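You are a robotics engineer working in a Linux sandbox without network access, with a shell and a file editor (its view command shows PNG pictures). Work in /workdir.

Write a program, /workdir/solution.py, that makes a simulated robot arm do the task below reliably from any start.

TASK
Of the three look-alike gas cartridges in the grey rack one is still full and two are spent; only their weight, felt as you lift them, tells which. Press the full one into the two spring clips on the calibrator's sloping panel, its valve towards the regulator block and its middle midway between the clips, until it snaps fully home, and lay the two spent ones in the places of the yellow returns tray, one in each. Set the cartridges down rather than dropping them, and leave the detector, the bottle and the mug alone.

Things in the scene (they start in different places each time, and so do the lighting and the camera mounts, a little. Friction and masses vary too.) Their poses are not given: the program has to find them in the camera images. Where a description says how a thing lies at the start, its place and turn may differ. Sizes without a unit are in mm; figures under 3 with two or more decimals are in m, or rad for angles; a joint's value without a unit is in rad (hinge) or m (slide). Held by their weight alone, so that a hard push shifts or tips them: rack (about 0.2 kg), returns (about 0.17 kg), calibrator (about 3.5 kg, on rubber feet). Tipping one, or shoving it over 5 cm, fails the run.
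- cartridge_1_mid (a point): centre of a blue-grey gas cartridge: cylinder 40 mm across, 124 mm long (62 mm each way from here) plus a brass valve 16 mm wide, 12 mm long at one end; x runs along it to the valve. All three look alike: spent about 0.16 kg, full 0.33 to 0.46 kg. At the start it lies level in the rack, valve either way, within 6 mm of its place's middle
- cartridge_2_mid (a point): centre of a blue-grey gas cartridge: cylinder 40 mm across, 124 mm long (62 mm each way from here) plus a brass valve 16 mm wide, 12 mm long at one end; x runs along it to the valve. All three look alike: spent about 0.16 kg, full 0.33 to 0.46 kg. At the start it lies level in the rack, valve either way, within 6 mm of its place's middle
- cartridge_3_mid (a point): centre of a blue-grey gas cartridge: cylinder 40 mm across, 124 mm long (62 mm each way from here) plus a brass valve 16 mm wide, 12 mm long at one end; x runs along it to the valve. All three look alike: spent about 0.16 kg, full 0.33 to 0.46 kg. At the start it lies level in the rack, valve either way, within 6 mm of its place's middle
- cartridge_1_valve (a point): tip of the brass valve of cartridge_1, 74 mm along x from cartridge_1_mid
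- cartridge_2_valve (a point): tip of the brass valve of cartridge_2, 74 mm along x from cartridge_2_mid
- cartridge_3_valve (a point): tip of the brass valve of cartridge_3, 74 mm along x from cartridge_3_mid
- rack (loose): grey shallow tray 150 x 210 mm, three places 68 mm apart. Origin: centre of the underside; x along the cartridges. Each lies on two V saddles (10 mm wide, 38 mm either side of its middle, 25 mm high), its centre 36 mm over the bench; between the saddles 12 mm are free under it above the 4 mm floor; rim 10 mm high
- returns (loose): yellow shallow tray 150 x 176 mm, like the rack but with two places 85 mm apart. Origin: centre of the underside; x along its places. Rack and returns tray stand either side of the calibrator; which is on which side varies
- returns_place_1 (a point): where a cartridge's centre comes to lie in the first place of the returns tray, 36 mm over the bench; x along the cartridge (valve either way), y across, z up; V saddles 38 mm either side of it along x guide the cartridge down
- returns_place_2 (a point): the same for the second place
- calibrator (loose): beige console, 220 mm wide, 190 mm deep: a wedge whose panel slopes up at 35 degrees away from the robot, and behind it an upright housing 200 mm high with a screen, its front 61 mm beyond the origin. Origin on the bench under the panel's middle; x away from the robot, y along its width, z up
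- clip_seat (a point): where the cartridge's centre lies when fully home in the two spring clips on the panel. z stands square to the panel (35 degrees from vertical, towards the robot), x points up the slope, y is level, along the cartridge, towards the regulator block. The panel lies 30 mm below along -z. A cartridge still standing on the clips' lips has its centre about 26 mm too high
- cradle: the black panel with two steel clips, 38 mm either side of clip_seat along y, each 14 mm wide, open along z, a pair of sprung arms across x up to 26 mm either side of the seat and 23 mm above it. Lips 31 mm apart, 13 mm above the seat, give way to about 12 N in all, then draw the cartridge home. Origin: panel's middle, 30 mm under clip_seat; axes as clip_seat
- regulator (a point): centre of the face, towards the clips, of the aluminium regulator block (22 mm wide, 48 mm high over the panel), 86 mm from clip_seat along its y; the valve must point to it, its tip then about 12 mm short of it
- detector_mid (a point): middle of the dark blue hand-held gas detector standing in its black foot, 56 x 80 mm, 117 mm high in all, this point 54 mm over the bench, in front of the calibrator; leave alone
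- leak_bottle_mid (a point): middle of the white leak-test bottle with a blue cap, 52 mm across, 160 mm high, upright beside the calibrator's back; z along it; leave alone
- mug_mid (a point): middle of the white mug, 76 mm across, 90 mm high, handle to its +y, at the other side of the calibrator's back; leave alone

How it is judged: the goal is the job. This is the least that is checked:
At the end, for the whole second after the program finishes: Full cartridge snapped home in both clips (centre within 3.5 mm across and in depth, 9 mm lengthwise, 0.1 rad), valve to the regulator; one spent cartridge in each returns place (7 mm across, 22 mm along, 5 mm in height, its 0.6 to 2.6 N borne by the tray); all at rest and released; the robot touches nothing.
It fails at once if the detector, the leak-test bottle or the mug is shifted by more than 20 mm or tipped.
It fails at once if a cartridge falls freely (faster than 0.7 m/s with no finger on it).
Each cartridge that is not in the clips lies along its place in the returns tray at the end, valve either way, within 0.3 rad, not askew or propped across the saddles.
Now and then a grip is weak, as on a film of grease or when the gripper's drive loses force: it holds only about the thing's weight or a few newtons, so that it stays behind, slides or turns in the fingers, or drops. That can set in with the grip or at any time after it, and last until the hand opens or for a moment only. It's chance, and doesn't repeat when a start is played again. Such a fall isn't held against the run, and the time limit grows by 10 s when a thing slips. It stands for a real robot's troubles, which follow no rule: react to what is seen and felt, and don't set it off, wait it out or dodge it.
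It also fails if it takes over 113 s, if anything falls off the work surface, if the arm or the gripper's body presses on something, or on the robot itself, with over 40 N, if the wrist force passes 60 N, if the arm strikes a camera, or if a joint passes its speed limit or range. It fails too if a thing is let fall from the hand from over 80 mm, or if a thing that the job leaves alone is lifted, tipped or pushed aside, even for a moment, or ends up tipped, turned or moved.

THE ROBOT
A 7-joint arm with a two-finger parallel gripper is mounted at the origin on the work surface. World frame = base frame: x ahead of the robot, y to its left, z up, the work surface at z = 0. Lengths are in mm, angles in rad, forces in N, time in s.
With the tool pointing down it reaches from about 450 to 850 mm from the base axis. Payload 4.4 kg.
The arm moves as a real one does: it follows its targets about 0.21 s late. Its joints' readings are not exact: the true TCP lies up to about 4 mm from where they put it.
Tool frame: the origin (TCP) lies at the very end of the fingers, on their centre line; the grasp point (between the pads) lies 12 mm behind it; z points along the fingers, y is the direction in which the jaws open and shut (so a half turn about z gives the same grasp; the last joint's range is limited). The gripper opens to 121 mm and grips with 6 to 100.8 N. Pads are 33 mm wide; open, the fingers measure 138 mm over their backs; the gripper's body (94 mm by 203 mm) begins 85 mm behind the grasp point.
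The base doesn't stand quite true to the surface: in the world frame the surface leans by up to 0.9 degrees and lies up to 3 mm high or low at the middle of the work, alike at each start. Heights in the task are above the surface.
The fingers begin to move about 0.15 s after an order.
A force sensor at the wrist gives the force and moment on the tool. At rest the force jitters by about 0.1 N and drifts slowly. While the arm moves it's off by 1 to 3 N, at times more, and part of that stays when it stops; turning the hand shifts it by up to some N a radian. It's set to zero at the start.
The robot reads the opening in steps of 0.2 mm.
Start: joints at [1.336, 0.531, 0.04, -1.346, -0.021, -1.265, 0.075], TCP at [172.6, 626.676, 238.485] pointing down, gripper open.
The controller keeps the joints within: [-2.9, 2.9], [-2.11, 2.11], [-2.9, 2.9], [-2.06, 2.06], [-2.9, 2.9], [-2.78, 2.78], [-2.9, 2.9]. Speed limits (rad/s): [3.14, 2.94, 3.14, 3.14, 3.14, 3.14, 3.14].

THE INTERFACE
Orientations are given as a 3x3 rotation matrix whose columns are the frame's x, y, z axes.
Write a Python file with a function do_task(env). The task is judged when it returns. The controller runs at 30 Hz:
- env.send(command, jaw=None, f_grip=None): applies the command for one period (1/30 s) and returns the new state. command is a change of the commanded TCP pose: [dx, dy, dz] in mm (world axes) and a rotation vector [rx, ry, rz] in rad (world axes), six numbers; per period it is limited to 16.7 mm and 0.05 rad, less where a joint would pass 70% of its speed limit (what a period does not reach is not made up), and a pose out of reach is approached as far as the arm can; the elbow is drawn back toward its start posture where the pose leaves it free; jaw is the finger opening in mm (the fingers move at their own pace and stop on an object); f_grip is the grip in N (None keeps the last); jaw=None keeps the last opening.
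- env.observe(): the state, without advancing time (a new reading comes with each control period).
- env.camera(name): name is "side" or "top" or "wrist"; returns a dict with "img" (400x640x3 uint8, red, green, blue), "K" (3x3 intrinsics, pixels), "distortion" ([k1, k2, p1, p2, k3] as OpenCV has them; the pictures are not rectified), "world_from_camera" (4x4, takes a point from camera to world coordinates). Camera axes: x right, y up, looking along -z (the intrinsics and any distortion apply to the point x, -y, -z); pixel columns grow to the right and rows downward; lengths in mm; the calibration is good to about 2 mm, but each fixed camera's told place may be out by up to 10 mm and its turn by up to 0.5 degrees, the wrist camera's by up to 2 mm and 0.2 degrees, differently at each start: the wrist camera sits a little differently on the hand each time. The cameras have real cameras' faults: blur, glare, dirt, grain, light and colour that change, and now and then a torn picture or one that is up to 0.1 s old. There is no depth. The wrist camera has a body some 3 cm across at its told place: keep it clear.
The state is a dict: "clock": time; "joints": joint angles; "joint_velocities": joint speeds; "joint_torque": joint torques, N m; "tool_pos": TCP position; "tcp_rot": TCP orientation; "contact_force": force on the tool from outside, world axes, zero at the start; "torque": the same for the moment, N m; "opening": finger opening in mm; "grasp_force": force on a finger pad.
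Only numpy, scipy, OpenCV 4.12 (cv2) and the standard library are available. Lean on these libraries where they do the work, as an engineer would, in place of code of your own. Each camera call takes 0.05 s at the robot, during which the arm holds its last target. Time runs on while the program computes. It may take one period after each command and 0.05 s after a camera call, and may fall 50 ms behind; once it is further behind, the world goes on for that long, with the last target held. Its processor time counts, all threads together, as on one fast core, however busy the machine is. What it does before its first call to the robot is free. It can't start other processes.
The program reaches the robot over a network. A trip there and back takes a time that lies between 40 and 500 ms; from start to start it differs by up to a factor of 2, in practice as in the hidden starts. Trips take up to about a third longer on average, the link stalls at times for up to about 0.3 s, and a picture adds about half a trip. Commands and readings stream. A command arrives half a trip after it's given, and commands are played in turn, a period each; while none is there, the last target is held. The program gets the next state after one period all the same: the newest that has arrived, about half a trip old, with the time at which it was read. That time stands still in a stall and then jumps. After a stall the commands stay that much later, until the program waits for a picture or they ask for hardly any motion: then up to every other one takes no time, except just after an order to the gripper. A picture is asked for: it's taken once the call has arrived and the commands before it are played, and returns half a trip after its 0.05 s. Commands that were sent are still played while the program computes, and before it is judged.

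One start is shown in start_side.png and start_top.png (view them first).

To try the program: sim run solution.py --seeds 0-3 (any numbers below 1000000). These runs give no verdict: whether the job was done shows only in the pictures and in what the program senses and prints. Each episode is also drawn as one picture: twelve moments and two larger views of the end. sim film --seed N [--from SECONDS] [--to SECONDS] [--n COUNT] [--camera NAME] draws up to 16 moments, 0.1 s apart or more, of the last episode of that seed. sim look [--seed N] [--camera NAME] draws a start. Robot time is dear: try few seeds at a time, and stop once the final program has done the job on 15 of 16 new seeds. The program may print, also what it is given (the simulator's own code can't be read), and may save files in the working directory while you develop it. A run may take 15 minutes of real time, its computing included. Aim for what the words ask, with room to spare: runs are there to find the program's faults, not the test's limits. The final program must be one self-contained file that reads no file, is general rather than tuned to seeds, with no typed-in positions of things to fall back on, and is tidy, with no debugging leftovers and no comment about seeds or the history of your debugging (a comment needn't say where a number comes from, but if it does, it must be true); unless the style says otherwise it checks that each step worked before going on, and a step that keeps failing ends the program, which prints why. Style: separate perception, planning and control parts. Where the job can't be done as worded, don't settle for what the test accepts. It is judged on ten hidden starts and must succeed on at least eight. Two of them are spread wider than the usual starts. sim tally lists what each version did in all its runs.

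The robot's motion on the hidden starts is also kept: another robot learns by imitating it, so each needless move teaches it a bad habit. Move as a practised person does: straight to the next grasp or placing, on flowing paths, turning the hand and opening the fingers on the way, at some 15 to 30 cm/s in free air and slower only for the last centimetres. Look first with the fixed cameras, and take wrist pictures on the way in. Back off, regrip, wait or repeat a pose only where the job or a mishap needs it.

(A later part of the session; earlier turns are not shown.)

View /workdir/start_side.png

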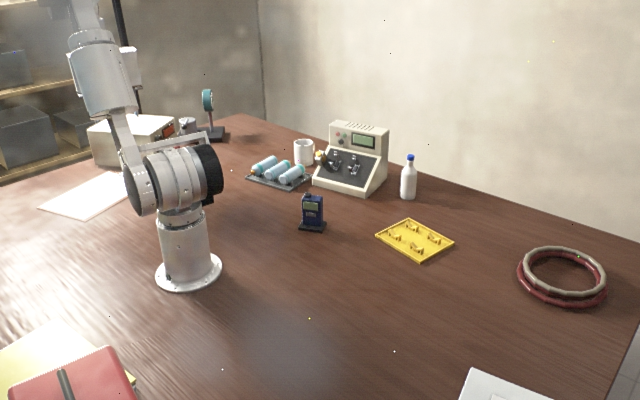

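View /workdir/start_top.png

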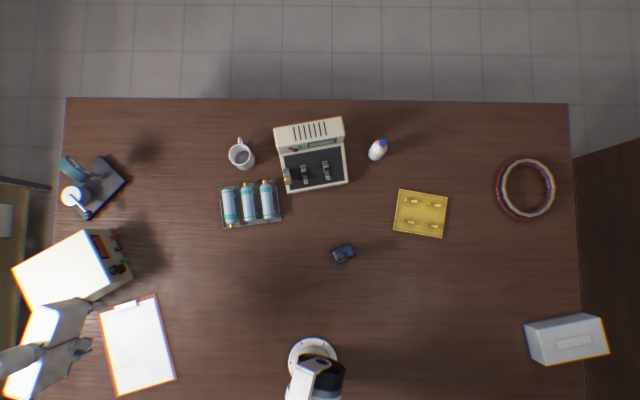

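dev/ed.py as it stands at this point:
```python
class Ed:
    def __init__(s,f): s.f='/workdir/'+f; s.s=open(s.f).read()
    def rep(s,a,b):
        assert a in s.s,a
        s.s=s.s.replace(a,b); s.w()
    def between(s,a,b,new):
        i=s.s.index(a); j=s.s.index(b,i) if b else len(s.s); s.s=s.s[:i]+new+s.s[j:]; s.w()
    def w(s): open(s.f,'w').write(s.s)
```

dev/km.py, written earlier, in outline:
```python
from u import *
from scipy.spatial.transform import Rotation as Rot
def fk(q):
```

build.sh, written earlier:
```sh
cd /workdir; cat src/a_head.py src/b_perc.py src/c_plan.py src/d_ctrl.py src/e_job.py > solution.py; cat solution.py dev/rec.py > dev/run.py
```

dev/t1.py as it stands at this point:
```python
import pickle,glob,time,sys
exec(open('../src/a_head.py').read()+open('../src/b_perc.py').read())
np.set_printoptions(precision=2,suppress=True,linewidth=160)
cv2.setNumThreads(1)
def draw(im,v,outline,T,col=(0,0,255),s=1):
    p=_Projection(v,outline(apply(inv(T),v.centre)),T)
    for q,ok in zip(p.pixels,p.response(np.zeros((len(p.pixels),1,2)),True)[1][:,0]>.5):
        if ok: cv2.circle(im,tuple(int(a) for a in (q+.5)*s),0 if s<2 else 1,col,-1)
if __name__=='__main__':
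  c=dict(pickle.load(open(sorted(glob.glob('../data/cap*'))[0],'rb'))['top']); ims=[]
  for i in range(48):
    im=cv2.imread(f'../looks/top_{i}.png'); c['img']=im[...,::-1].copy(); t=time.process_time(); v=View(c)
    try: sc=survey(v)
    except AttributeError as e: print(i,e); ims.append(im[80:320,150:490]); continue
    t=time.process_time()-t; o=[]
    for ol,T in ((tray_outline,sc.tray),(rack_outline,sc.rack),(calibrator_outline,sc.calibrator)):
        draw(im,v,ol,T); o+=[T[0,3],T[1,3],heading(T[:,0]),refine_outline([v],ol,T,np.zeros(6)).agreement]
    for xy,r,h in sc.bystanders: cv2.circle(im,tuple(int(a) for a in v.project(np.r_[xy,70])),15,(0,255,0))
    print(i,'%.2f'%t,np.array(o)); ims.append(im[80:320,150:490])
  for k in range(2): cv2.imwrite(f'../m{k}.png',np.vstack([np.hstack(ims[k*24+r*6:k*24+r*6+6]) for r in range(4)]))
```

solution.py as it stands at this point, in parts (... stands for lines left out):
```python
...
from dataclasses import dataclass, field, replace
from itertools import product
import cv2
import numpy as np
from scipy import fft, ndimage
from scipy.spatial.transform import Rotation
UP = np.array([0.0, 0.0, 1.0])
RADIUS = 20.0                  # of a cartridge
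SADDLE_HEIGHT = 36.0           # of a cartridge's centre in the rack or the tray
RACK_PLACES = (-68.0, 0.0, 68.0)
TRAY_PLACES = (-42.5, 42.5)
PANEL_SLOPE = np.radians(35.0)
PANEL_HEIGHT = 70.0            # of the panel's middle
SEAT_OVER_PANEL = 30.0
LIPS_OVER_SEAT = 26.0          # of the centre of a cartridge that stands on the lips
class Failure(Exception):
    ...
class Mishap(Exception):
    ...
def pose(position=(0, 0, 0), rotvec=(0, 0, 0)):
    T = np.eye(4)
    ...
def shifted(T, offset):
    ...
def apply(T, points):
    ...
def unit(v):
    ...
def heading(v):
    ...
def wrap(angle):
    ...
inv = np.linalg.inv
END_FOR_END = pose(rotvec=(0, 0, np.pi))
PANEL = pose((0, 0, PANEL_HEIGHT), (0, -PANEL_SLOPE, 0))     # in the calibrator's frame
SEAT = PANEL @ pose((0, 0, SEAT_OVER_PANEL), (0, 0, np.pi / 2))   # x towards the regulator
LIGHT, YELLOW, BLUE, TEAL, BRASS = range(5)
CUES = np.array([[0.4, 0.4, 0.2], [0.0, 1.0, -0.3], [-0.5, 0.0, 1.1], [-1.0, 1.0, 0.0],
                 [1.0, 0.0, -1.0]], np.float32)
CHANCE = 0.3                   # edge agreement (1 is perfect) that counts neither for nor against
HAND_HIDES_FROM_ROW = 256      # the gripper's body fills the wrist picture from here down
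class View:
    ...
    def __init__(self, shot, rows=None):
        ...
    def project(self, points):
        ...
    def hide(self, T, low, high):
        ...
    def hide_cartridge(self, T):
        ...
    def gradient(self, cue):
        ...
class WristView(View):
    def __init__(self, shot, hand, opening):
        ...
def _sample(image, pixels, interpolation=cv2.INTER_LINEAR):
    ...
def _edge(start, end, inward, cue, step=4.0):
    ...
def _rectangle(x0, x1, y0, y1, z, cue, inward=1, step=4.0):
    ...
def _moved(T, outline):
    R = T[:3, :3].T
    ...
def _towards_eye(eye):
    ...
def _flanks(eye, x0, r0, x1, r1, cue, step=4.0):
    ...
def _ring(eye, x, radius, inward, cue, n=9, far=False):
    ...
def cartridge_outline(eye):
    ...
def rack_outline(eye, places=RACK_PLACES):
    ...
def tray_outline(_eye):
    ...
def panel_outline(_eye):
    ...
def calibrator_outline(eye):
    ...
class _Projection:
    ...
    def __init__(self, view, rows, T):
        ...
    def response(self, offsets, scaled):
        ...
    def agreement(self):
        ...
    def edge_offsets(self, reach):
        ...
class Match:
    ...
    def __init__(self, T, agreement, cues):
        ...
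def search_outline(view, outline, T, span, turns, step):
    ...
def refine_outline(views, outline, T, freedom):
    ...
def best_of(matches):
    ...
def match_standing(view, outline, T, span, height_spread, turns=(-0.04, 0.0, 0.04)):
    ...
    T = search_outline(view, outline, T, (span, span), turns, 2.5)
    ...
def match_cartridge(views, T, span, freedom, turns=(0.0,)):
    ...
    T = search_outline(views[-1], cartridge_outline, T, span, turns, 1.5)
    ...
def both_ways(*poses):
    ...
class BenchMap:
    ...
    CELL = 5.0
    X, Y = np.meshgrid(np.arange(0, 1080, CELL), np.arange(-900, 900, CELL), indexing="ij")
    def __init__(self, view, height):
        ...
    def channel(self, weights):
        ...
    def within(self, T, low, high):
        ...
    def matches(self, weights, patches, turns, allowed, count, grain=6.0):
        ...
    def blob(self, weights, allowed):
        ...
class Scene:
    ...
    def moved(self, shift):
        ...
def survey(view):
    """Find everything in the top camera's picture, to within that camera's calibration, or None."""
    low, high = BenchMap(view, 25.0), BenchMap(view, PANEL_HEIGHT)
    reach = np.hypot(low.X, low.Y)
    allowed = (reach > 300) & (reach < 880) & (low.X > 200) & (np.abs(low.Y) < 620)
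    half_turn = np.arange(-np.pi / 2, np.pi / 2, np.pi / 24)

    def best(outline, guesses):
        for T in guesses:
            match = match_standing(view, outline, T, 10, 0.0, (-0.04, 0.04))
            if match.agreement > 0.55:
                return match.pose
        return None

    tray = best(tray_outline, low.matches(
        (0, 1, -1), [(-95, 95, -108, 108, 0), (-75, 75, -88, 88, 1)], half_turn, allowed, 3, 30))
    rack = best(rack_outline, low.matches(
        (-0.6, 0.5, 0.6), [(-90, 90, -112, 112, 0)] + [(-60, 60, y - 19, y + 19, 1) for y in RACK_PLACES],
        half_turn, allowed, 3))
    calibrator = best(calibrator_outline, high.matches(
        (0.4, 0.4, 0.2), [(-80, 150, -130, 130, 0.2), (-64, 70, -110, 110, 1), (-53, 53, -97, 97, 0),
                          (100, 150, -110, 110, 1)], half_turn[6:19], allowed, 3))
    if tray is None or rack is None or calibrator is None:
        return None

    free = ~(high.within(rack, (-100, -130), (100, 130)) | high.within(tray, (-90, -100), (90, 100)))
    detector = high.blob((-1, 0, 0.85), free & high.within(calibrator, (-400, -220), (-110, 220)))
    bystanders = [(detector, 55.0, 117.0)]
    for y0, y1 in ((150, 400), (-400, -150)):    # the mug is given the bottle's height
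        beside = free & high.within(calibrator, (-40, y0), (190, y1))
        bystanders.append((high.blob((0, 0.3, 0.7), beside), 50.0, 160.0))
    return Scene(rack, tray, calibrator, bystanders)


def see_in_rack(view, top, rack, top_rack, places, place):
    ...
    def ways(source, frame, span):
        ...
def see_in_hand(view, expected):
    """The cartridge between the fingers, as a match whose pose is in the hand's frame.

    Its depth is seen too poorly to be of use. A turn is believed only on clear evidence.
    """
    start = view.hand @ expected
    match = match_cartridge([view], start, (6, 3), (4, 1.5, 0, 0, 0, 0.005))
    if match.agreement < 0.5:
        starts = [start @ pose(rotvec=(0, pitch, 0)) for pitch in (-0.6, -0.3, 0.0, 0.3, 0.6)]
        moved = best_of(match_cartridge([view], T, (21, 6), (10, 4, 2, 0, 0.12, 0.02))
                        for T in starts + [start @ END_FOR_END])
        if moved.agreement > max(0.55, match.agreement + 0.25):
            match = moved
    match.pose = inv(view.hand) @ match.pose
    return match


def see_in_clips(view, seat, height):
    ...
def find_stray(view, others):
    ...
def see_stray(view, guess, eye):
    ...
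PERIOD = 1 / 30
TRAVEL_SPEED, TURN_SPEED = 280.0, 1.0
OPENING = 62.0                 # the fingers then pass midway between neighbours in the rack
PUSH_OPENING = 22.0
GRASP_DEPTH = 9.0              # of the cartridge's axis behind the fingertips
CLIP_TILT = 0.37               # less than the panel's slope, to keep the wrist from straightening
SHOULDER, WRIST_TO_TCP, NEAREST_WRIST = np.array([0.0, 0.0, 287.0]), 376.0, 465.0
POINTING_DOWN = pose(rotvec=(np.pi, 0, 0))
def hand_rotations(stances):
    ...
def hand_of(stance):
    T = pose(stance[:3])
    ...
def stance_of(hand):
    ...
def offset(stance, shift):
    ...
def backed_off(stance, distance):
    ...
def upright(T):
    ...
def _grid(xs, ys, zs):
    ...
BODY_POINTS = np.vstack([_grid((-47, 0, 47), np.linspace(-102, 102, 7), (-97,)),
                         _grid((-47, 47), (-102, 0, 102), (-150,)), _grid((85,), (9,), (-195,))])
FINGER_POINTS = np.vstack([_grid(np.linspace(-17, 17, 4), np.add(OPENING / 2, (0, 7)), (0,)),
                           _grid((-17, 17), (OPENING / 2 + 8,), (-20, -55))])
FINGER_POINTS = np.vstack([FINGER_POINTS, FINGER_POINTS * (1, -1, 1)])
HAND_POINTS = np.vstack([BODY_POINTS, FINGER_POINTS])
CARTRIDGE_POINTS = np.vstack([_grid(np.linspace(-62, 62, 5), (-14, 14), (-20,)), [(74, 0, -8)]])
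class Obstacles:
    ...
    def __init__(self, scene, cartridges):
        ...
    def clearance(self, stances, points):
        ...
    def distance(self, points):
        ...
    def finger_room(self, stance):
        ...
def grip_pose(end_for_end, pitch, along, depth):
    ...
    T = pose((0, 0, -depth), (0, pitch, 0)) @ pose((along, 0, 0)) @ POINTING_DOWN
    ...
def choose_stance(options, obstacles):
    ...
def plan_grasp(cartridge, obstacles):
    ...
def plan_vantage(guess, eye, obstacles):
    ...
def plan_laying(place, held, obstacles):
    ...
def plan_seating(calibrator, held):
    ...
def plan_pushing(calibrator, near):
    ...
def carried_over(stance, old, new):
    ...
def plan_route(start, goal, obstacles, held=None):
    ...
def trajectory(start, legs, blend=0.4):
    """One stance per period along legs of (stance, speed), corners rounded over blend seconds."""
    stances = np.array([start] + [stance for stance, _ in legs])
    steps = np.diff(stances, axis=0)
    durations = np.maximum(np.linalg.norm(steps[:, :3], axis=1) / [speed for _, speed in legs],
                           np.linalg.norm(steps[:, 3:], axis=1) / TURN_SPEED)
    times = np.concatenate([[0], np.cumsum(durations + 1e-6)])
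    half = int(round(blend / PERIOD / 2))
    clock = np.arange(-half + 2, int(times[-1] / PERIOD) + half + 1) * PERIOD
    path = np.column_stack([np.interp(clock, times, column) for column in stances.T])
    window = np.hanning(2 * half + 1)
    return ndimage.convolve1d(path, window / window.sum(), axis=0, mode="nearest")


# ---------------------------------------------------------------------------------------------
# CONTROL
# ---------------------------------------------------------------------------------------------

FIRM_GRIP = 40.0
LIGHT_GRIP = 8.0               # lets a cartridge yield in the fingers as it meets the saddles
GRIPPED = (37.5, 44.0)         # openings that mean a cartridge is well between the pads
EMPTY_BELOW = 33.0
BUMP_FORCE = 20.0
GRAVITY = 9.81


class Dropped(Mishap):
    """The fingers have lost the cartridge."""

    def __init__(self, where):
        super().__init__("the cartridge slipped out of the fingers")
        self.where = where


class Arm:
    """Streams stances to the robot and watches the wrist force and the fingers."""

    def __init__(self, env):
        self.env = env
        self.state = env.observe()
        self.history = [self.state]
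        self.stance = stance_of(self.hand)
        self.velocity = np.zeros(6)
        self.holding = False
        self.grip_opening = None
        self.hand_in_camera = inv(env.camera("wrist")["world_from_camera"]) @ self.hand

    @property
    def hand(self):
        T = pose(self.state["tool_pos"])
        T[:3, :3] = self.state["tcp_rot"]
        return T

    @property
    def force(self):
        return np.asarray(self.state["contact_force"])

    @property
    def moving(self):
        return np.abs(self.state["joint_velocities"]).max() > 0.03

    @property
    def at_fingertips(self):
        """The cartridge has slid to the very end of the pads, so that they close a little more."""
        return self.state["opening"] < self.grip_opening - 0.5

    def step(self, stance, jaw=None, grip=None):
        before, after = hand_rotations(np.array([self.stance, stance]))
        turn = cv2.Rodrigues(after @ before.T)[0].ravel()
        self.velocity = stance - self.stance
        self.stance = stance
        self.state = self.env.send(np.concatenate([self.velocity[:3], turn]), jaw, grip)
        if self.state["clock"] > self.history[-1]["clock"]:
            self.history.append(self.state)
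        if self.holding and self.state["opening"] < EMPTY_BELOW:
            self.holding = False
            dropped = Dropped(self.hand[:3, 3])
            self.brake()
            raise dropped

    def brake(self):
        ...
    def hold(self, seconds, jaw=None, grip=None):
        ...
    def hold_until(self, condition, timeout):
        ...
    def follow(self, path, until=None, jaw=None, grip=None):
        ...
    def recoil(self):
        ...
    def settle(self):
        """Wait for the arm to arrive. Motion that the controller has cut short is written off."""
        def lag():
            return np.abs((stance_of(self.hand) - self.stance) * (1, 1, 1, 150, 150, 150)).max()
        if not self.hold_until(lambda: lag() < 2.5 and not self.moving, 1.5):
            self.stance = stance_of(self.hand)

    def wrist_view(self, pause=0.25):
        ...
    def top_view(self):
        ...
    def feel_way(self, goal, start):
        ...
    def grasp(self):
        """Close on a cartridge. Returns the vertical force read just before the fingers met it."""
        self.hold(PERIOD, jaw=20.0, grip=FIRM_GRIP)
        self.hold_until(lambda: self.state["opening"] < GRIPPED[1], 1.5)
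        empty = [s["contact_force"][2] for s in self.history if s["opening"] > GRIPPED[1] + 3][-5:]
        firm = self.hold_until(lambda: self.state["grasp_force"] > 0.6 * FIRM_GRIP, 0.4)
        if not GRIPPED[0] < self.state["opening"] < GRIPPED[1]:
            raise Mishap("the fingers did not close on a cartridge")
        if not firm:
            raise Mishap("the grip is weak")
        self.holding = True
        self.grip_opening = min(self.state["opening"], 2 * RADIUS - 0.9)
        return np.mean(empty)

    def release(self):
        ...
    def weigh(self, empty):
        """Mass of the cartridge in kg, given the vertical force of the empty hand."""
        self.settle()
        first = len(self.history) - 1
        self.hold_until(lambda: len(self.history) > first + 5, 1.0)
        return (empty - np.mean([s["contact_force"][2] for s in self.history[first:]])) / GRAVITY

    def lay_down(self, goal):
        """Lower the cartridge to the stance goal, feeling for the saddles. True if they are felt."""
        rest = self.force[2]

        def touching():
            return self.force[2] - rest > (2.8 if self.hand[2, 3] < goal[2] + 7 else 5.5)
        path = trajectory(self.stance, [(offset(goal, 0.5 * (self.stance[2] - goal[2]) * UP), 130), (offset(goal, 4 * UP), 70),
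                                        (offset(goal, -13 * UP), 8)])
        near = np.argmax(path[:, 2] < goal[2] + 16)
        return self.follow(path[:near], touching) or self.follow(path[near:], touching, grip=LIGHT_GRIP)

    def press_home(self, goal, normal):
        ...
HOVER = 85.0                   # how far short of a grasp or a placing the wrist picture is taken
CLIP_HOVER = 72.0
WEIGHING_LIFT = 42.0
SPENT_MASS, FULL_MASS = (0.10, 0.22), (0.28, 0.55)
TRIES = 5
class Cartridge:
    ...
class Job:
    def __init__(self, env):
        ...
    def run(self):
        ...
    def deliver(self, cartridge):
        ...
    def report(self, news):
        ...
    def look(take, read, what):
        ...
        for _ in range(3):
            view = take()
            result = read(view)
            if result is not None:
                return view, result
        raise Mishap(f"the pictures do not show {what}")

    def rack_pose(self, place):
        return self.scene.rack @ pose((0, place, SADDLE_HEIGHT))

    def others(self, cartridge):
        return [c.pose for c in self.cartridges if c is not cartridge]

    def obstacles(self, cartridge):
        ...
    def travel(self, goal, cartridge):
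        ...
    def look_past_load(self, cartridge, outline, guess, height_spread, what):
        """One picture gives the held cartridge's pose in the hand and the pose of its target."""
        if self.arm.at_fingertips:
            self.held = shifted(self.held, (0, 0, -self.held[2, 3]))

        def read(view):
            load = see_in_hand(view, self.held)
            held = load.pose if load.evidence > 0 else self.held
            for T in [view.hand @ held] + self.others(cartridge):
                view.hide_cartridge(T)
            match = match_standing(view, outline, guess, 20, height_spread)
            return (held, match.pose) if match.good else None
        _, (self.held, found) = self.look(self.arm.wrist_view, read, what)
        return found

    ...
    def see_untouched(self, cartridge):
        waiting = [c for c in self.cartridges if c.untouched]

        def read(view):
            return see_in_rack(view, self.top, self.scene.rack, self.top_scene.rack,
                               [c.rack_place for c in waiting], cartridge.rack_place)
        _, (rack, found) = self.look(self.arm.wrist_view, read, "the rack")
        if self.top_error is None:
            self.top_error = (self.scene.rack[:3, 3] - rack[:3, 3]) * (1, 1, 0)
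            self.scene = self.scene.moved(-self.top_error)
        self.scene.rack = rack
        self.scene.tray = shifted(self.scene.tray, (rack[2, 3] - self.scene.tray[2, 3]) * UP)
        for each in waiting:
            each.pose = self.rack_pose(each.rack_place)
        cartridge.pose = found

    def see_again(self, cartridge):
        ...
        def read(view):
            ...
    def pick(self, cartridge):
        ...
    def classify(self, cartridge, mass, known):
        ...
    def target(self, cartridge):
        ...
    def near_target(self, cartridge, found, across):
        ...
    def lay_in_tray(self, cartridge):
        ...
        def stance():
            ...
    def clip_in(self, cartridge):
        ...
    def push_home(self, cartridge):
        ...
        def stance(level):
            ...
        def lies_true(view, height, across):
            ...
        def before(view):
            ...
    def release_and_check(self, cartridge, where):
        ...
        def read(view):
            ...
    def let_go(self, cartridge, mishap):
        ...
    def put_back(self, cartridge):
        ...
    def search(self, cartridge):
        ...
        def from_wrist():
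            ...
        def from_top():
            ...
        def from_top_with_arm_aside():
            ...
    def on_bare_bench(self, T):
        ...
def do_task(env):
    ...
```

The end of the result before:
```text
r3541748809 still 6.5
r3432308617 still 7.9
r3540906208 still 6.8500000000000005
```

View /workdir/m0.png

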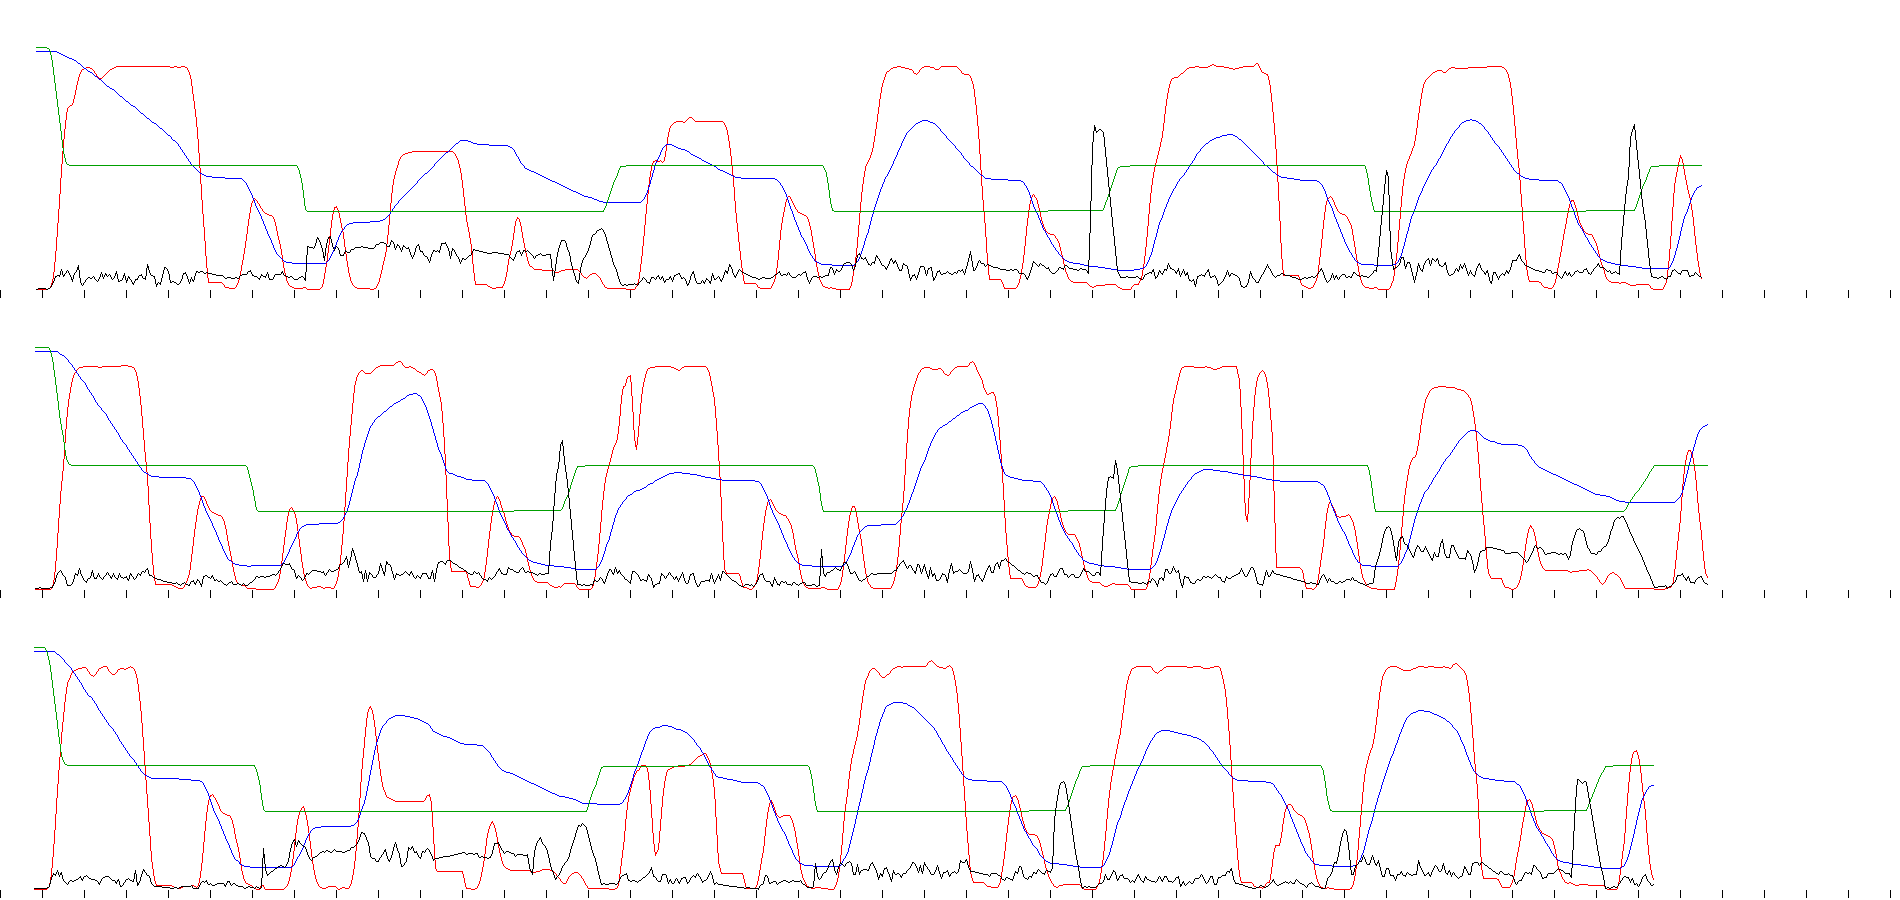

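```bash
cd /workdir/dev; python3 - <<'E'
from ed import Ed
e=Ed('src/d_ctrl.py')
e.rep('''    @property
    def moving(self):
        return np.abs(self.state["joint_velocities"]).max() > 0.03

''','')
e.rep("class Arm:",'''def at_rest(state):
    return np.abs(state["joint_velocities"]).max() < 0.03


class Arm:''')
e.rep("not self.moving, 1.5","at_rest(self.state), 2.2")
e.rep("< GRIPPED[1], 1.5)","< GRIPPED[1], 2.2)")
e.rep('''        empty = [s["contact_force"][2] for s in self.history if s["opening"] > GRIPPED[1] + 3][-5:]
''','''        before = [s for s in self.history[-40:] if s["opening"] > GRIPPED[1] + 3][-6:]
''')
e.rep("        return np.mean(empty)\n",'''        return np.mean([s["contact_force"][2] for s in list(filter(at_rest, before)) or before[-2:]])
''')
e.between("        first = len(self.history) - 1","    def lay_down",'''        first = len(self.history) - 1

        def readings():
            return [s["contact_force"][2] for s in self.history[first:][-6:]]
        self.hold_until(lambda: len(readings()) == 6 and np.ptp(readings()) < 0.7, 1.5)
        return (empty - np.mean(readings())) / GRAVITY

''')
e.rep("        self.grip_opening = None\n",""); e.rep('''        self.grip_opening = min(self.state["opening"], 2 * RADIUS - 0.9)\n''',"")
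e.rep('''self.state["opening"] < self.grip_opening - 0.5''','''self.state["opening"] < FIRM_OPENING - 0.5''')
e.rep("EMPTY_BELOW","EMPTY_BELOW"); e.rep("EMPTY_BELOW = ","FIRM_OPENING = 39.1            # the pads give a little under the firm grip\nEMPTY_BELOW = ")
e=Ed('src/b_perc.py')
e.rep("if moved.agreement > max(0.55, match.agreement + 0.25):","if moved.agreement > max(0.55, match.agreement + 0.25) and moved.bands > match.bands + 2:")
e.rep("(-400, -220), (-110, 220)","(-430, -280), (-100, 280)"); e.rep("((150, 400), (-400, -150))","((150, 440), (-440, -150))"); e.rep("(-40, y0), (190, y1)","(-70, y0), (210, y1)")
e=Ed('src/e_job.py')
e.rep("    def rack_pose",'''    def look_down(self, read, what):
        """Like look(), with the wrist camera; it tries from higher up if glare spoils the view."""
        try:
            return self.look(self.arm.wrist_view, read, what)[1]
        except Mishap:
            self.arm.follow(trajectory(self.arm.stance, [(offset(self.arm.stance, 70 * UP), 150)]))
            return self.look(self.arm.wrist_view, read, what)[1]

    def rack_pose''')
e.rep("_, (self.held, found) = self.look(self.arm.wrist_view, read, what)","self.held, found = self.look_down(read, what)")
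e.rep('_, (rack, found) = self.look(self.arm.wrist_view, read, "the rack")','rack, found = self.look_down(read, "the rack")')
E
sh ../build.sh; cat > t7.py <<'E'
import km, sys
exec(open('../solution.py').read()); np.set_printoptions(precision=2,suppress=True,linewidth=160)
# detector margin
import pickle,glob
c=dict(pickle.load(open(sorted(glob.glob('../data/cap*'))[0],'rb'))['top']); R=[]
ob=BenchMap.blob
def blob(s,w,al):
    xy=ob(s,w,al)
    if w[0]<0:
        im=s.channel(w); k=cv2.GaussianBlur(im,(0,0),3.6)-cv2.GaussianBlur(im,(0,0),9); far=np.hypot(s.X-xy[0],s.Y-xy[1])>70; R.append(k[al&far].max()/k[al].max())
    return xy
BenchMap.blob=blob
for i in range(48): c['img']=cv2.imread(f'../looks/top_{i}.png')[...,::-1].copy(); survey(View(c))
print('runner-up ratio',np.sort(R)[::-1][:8])
rng=np.random.default_rng(0); U=rng.uniform; n=0
while n<40:
    sd=rng.choice([-1,1]); cal=pose((U(570,720),U(-60,60),0),(0,0,U(-.38,.38)))
    def pol(sg): r=U(420,700); a=U(.35,.9); return pose((r*np.cos(a),sg*r*np.sin(a),0),(0,0,U(-.38,.38)))
    rack,tray=pol(sd),pol(-sd); det=np.array([U(370,480),U(-110,110)])
    by=[(det,55.,117.)]+[(apply(cal,(U(50,130),s*U(170,290),0))[:2],50.,160.) for s in (1,-1)]
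    ob0=Obstacles(Scene(pose((5000,0,0)),pose((5000,0,0)),cal,by),[])
    if min(ob0.distance(apply(T,_grid(np.linspace(-75,75,7),np.linspace(-y,y,9),(30,)))).min() for T,y in((rack,105),(tray,88)))<8: continue
    n+=1; sc=Scene(rack,tray,cal,by); C=[rack@pose((0,y,36),(0,0,np.pi*rng.integers(2))) for y in sorted(RACK_PLACES,key=lambda y:sd*y)]; full=rng.integers(3); pl=sorted(TRAY_PLACES,key=lambda y:sd*y)
    q=km.Q0.copy(); p,Rr,_=km.fk(q); H=pose(p); H[:3,:3]=Rr; st=stance_of(H); err=0; qd=0; cb=cl=99; Q=[]; ex=0; gb=gf=99
    def run(path,obs,held,chk):
        global q,st,err,qd,cb,cl
        for s in path[1::2]:
            h=hand_of(s); q2=km.step(q,h[:3,3],h[:3,:3],.06); qd=max(qd,np.abs(q2-q).max()*15); q=q2; err=max(err,np.linalg.norm(km.fk(q)[0]-s[:3])); Q.append(q)
        st=path[-1]; cb=min(cb,obs.clearance(path,BODY_POINTS).min())
        if chk and held is not None:
            o2=Obstacles(Scene(pose((5000,0,0)),pose((5000,0,0)),cal,by),[]); cl=min(cl,o2.clearance(path,apply(held,CARTRIDGE_POINTS)).min())
    def travel(g,obs,held,ex):
        cle=backed_off(st,ex); run(trajectory(st,[(cle,190)]+[(s,280) for s in plan_route(cle,g,obs,held)],.6),obs,held,1)
    for k in range(3):
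        obs=Obstacles(sc,[c for j,c in enumerate(C) if j!=k]); g,held=plan_grasp(C[k],obs); gf=min(gf,obs.finger_room(g))
        travel(backed_off(g,85),obs,None,ex); run(trajectory(st,[(g,100)]),obs,None,0)
        if k==full: g=plan_seating(cal,held); nn=(cal@SEAT)[:3,2]*72
        else: g=plan_laying(tray@pose((0,pl.pop(0),36)),held,obs); nn=85*UP
        travel(offset(g,nn),obs,held,60); run(trajectory(st,[(g,100)]),obs,held,0); C[k]=hand_of(g)@held; ex=55
    Q=np.abs(Q).max(0); print(n,'cal',cal[:2,3].round(),'%.2f'%heading(cal[:,0]),'r %.0f %.0f'%(np.hypot(*rack[:2,3]),np.hypot(*tray[:2,3])),'err %.1f qd %.1f body %.0f load %.0f finger %.0f'%(err,qd,cb,cl,gf),Q[[3,4,6]])
E
OMP_NUM_THREADS=1 python3 t7.py
```

```text
runner-up ratio [0.78 0.64 0.61 0.59 0.58 0.57 0.55 0.54]
1 cal [610. -55.] -0.37 r 648 624 err 0.0 qd 0.7 body 15 load 16 finger 9 [1.89 0.85 1.36]
2 cal [615.  -9.] -0.36 r 455 592 err 0.0 qd 0.8 body 15 load 16 finger 9 [2.04 0.84 1.45]
3 cal [643.  47.] 0.33 r 520 586 err 0.0 qd 0.7 body 15 load 16 finger 9 [2.   0.35 1.98]
4 cal [579. -20.] -0.27 r 546 435 err 0.0 qd 2.0 body 15 load 16 finger 9 [2.06 0.55 1.36]
5 cal [709.  -7.] 0.35 r 560 699 err 0.0 qd 0.7 body 15 load 16 finger 9 [1.89 0.76 0.95]
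6 cal [580. -19.] -0.05 r 690 488 err 0.0 qd 2.5 body 15 load 16 finger 9 [2.06 0.38 1.81]
7 cal [664.  55.] -0.10 r 575 461 err 0.0 qd 1.2 body 15 load 16 finger 9 [2.01 0.79 1.26]
8 cal [611.  24.] 0.34 r 456 527 err 0.0 qd 0.9 body 15 load 13 finger 8 [2.02 0.85 1.  ]
9 cal [617. -38.] 0.29 r 647 679 err 0.0 qd 0.8 body 15 load 16 finger 9 [1.88 0.86 1.12]
10 cal [660.  55.] -0.33 r 560 529 err 0.0 qd 0.8 body 15 load 16 finger 9 [1.88 0.78 1.57]
11 cal [581. -52.] 0.28 r 598 609 err 0.0 qd 1.0 body 15 load 16 finger 9 [1.96 0.89 0.64]
12 cal [597.  56.] 0.23 r 555 603 err 0.0 qd 0.7 body 15 load 16 finger 9 [1.95 0.84 0.85]
13 cal [656. -49.] -0.08 r 441 539 err 0.0 qd 1.2 body 15 load 15 finger 8 [2.03 0.83 1.  ]
14 cal [654. -33.] 0.04 r 423 601 err 0.0 qd 1.2 body 15 load 13 finger 7 [2.04 0.83 1.2 ]
15 cal [693. -13.] -0.03 r 651 632 err 0.0 qd 0.7 body 15 load 16 finger 9 [1.91 0.25 1.48]
16 cal [571. -21.] 0.37 r 494 584 err 0.0 qd 1.9 body 15 load 13 finger 8 [2.06 0.51 2.5 ]
17 cal [649. -33.] 0.21 r 468 608 err 0.0 qd 1.2 body 15 load 16 finger 9 [2.03 0.83 0.99]
18 cal [604.  23.] 0.15 r 475 569 err 0.0 qd 1.8 body 15 load 15 finger 8 [2.06 0.33 1.85]
19 cal [655.  52.] -0.09 r 466 434 err 0.0 qd 0.7 body 15 load 15 finger 8 [2.05 0.8  1.25]
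20 cal [664.  11.] -0.12 r 505 591 err 0.0 qd 1.1 body 15 load 16 finger 9 [1.97 0.33 1.23]
21 cal [597.  57.] 0.30 r 689 653 err 0.0 qd 1.0 body 15 load 16 finger 9 [2.06 0.32 2.05]
22 cal [572.  -8.] 0.20 r 592 556 err 0.0 qd 1.7 body 15 load 13 finger 9 [2.06 0.53 2.27]
23 cal [617.   1.] 0.07 r 622 625 err 0.0 qd 1.0 body 15 load 16 finger 9 [1.91 0.84 0.9 ]
24 cal [603. -26.] 0.32 r 537 606 err 0.0 qd 0.8 body 15 load 16 finger 9 [2.06 0.38 2.24]
25 cal [641.  47.] -0.03 r 631 509 err 0.0 qd 0.7 body 15 load 16 finger 9 [1.96 0.8  1.2 ]
26 cal [597.  -9.] -0.09 r 453 526 err 0.0 qd 0.8 body 15 load 14 finger 8 [2.04 0.85 1.1 ]
27 cal [673. -17.] 0.32 r 630 427 err 0.0 qd 1.0 body 15 load 16 finger 9 [2.01 0.4  2.05]
28 cal [630.  56.] -0.33 r 639 523 err 0.0 qd 1.3 body 15 load 16 finger 9 [1.9  0.82 1.56]
29 cal [603.   9.] 0.22 r 513 553 err 0.0 qd 0.9 body 15 load 16 finger 9 [2.06 0.36 2.03]
30 cal [699.  -4.] 0.25 r 567 675 err 0.0 qd 0.7 body 15 load 16 finger 9 [1.95 0.77 1.19]
31 cal [590.   2.] -0.08 r 641 579 err 0.0 qd 0.7 body 15 load 13 finger 9 [1.97 0.85 1.14]
32 cal [718.  38.] -0.29 r 657 636 err 0.0 qd 0.6 body 15 load 16 finger 9 [1.9  0.29 0.93]
33 cal [719.  50.] -0.16 r 648 637 err 0.0 qd 1.1 body 15 load 16 finger 9 [1.89 0.73 1.38]
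34 cal [623. -59.] 0.33 r 487 683 err 0.0 qd 0.9 body 15 load 16 finger 9 [2.02 0.35 2.3 ]
35 cal [631.  -7.] 0.38 r 660 613 err 0.0 qd 0.9 body 15 load 16 finger 9 [1.89 0.83 0.96]
36 cal [620. -11.] 0.28 r 543 539 err 0.0 qd 1.8 body 15 load 16 finger 9 [2.06 0.36 2.09]
37 cal [604. -56.] -0.24 r 636 474 err 0.0 qd 0.8 body 15 load 14 finger 8 [2.04 0.85 1.21]
38 cal [571.  20.] 0.20 r 511 597 err 0.0 qd 0.9 body 15 load 16 finger 9 [2.01 0.88 1.02]
39 cal [676.  -6.] 0.23 r 653 427 err 0.0 qd 0.9 body 15 load 16 finger 9 [2.02 0.79 1.12]
40 cal [647.   2.] 0.30 r 523 444 err 0.0 qd 0.8 body 15 load 16 finger 9 [2.01 0.82 0.86]
```

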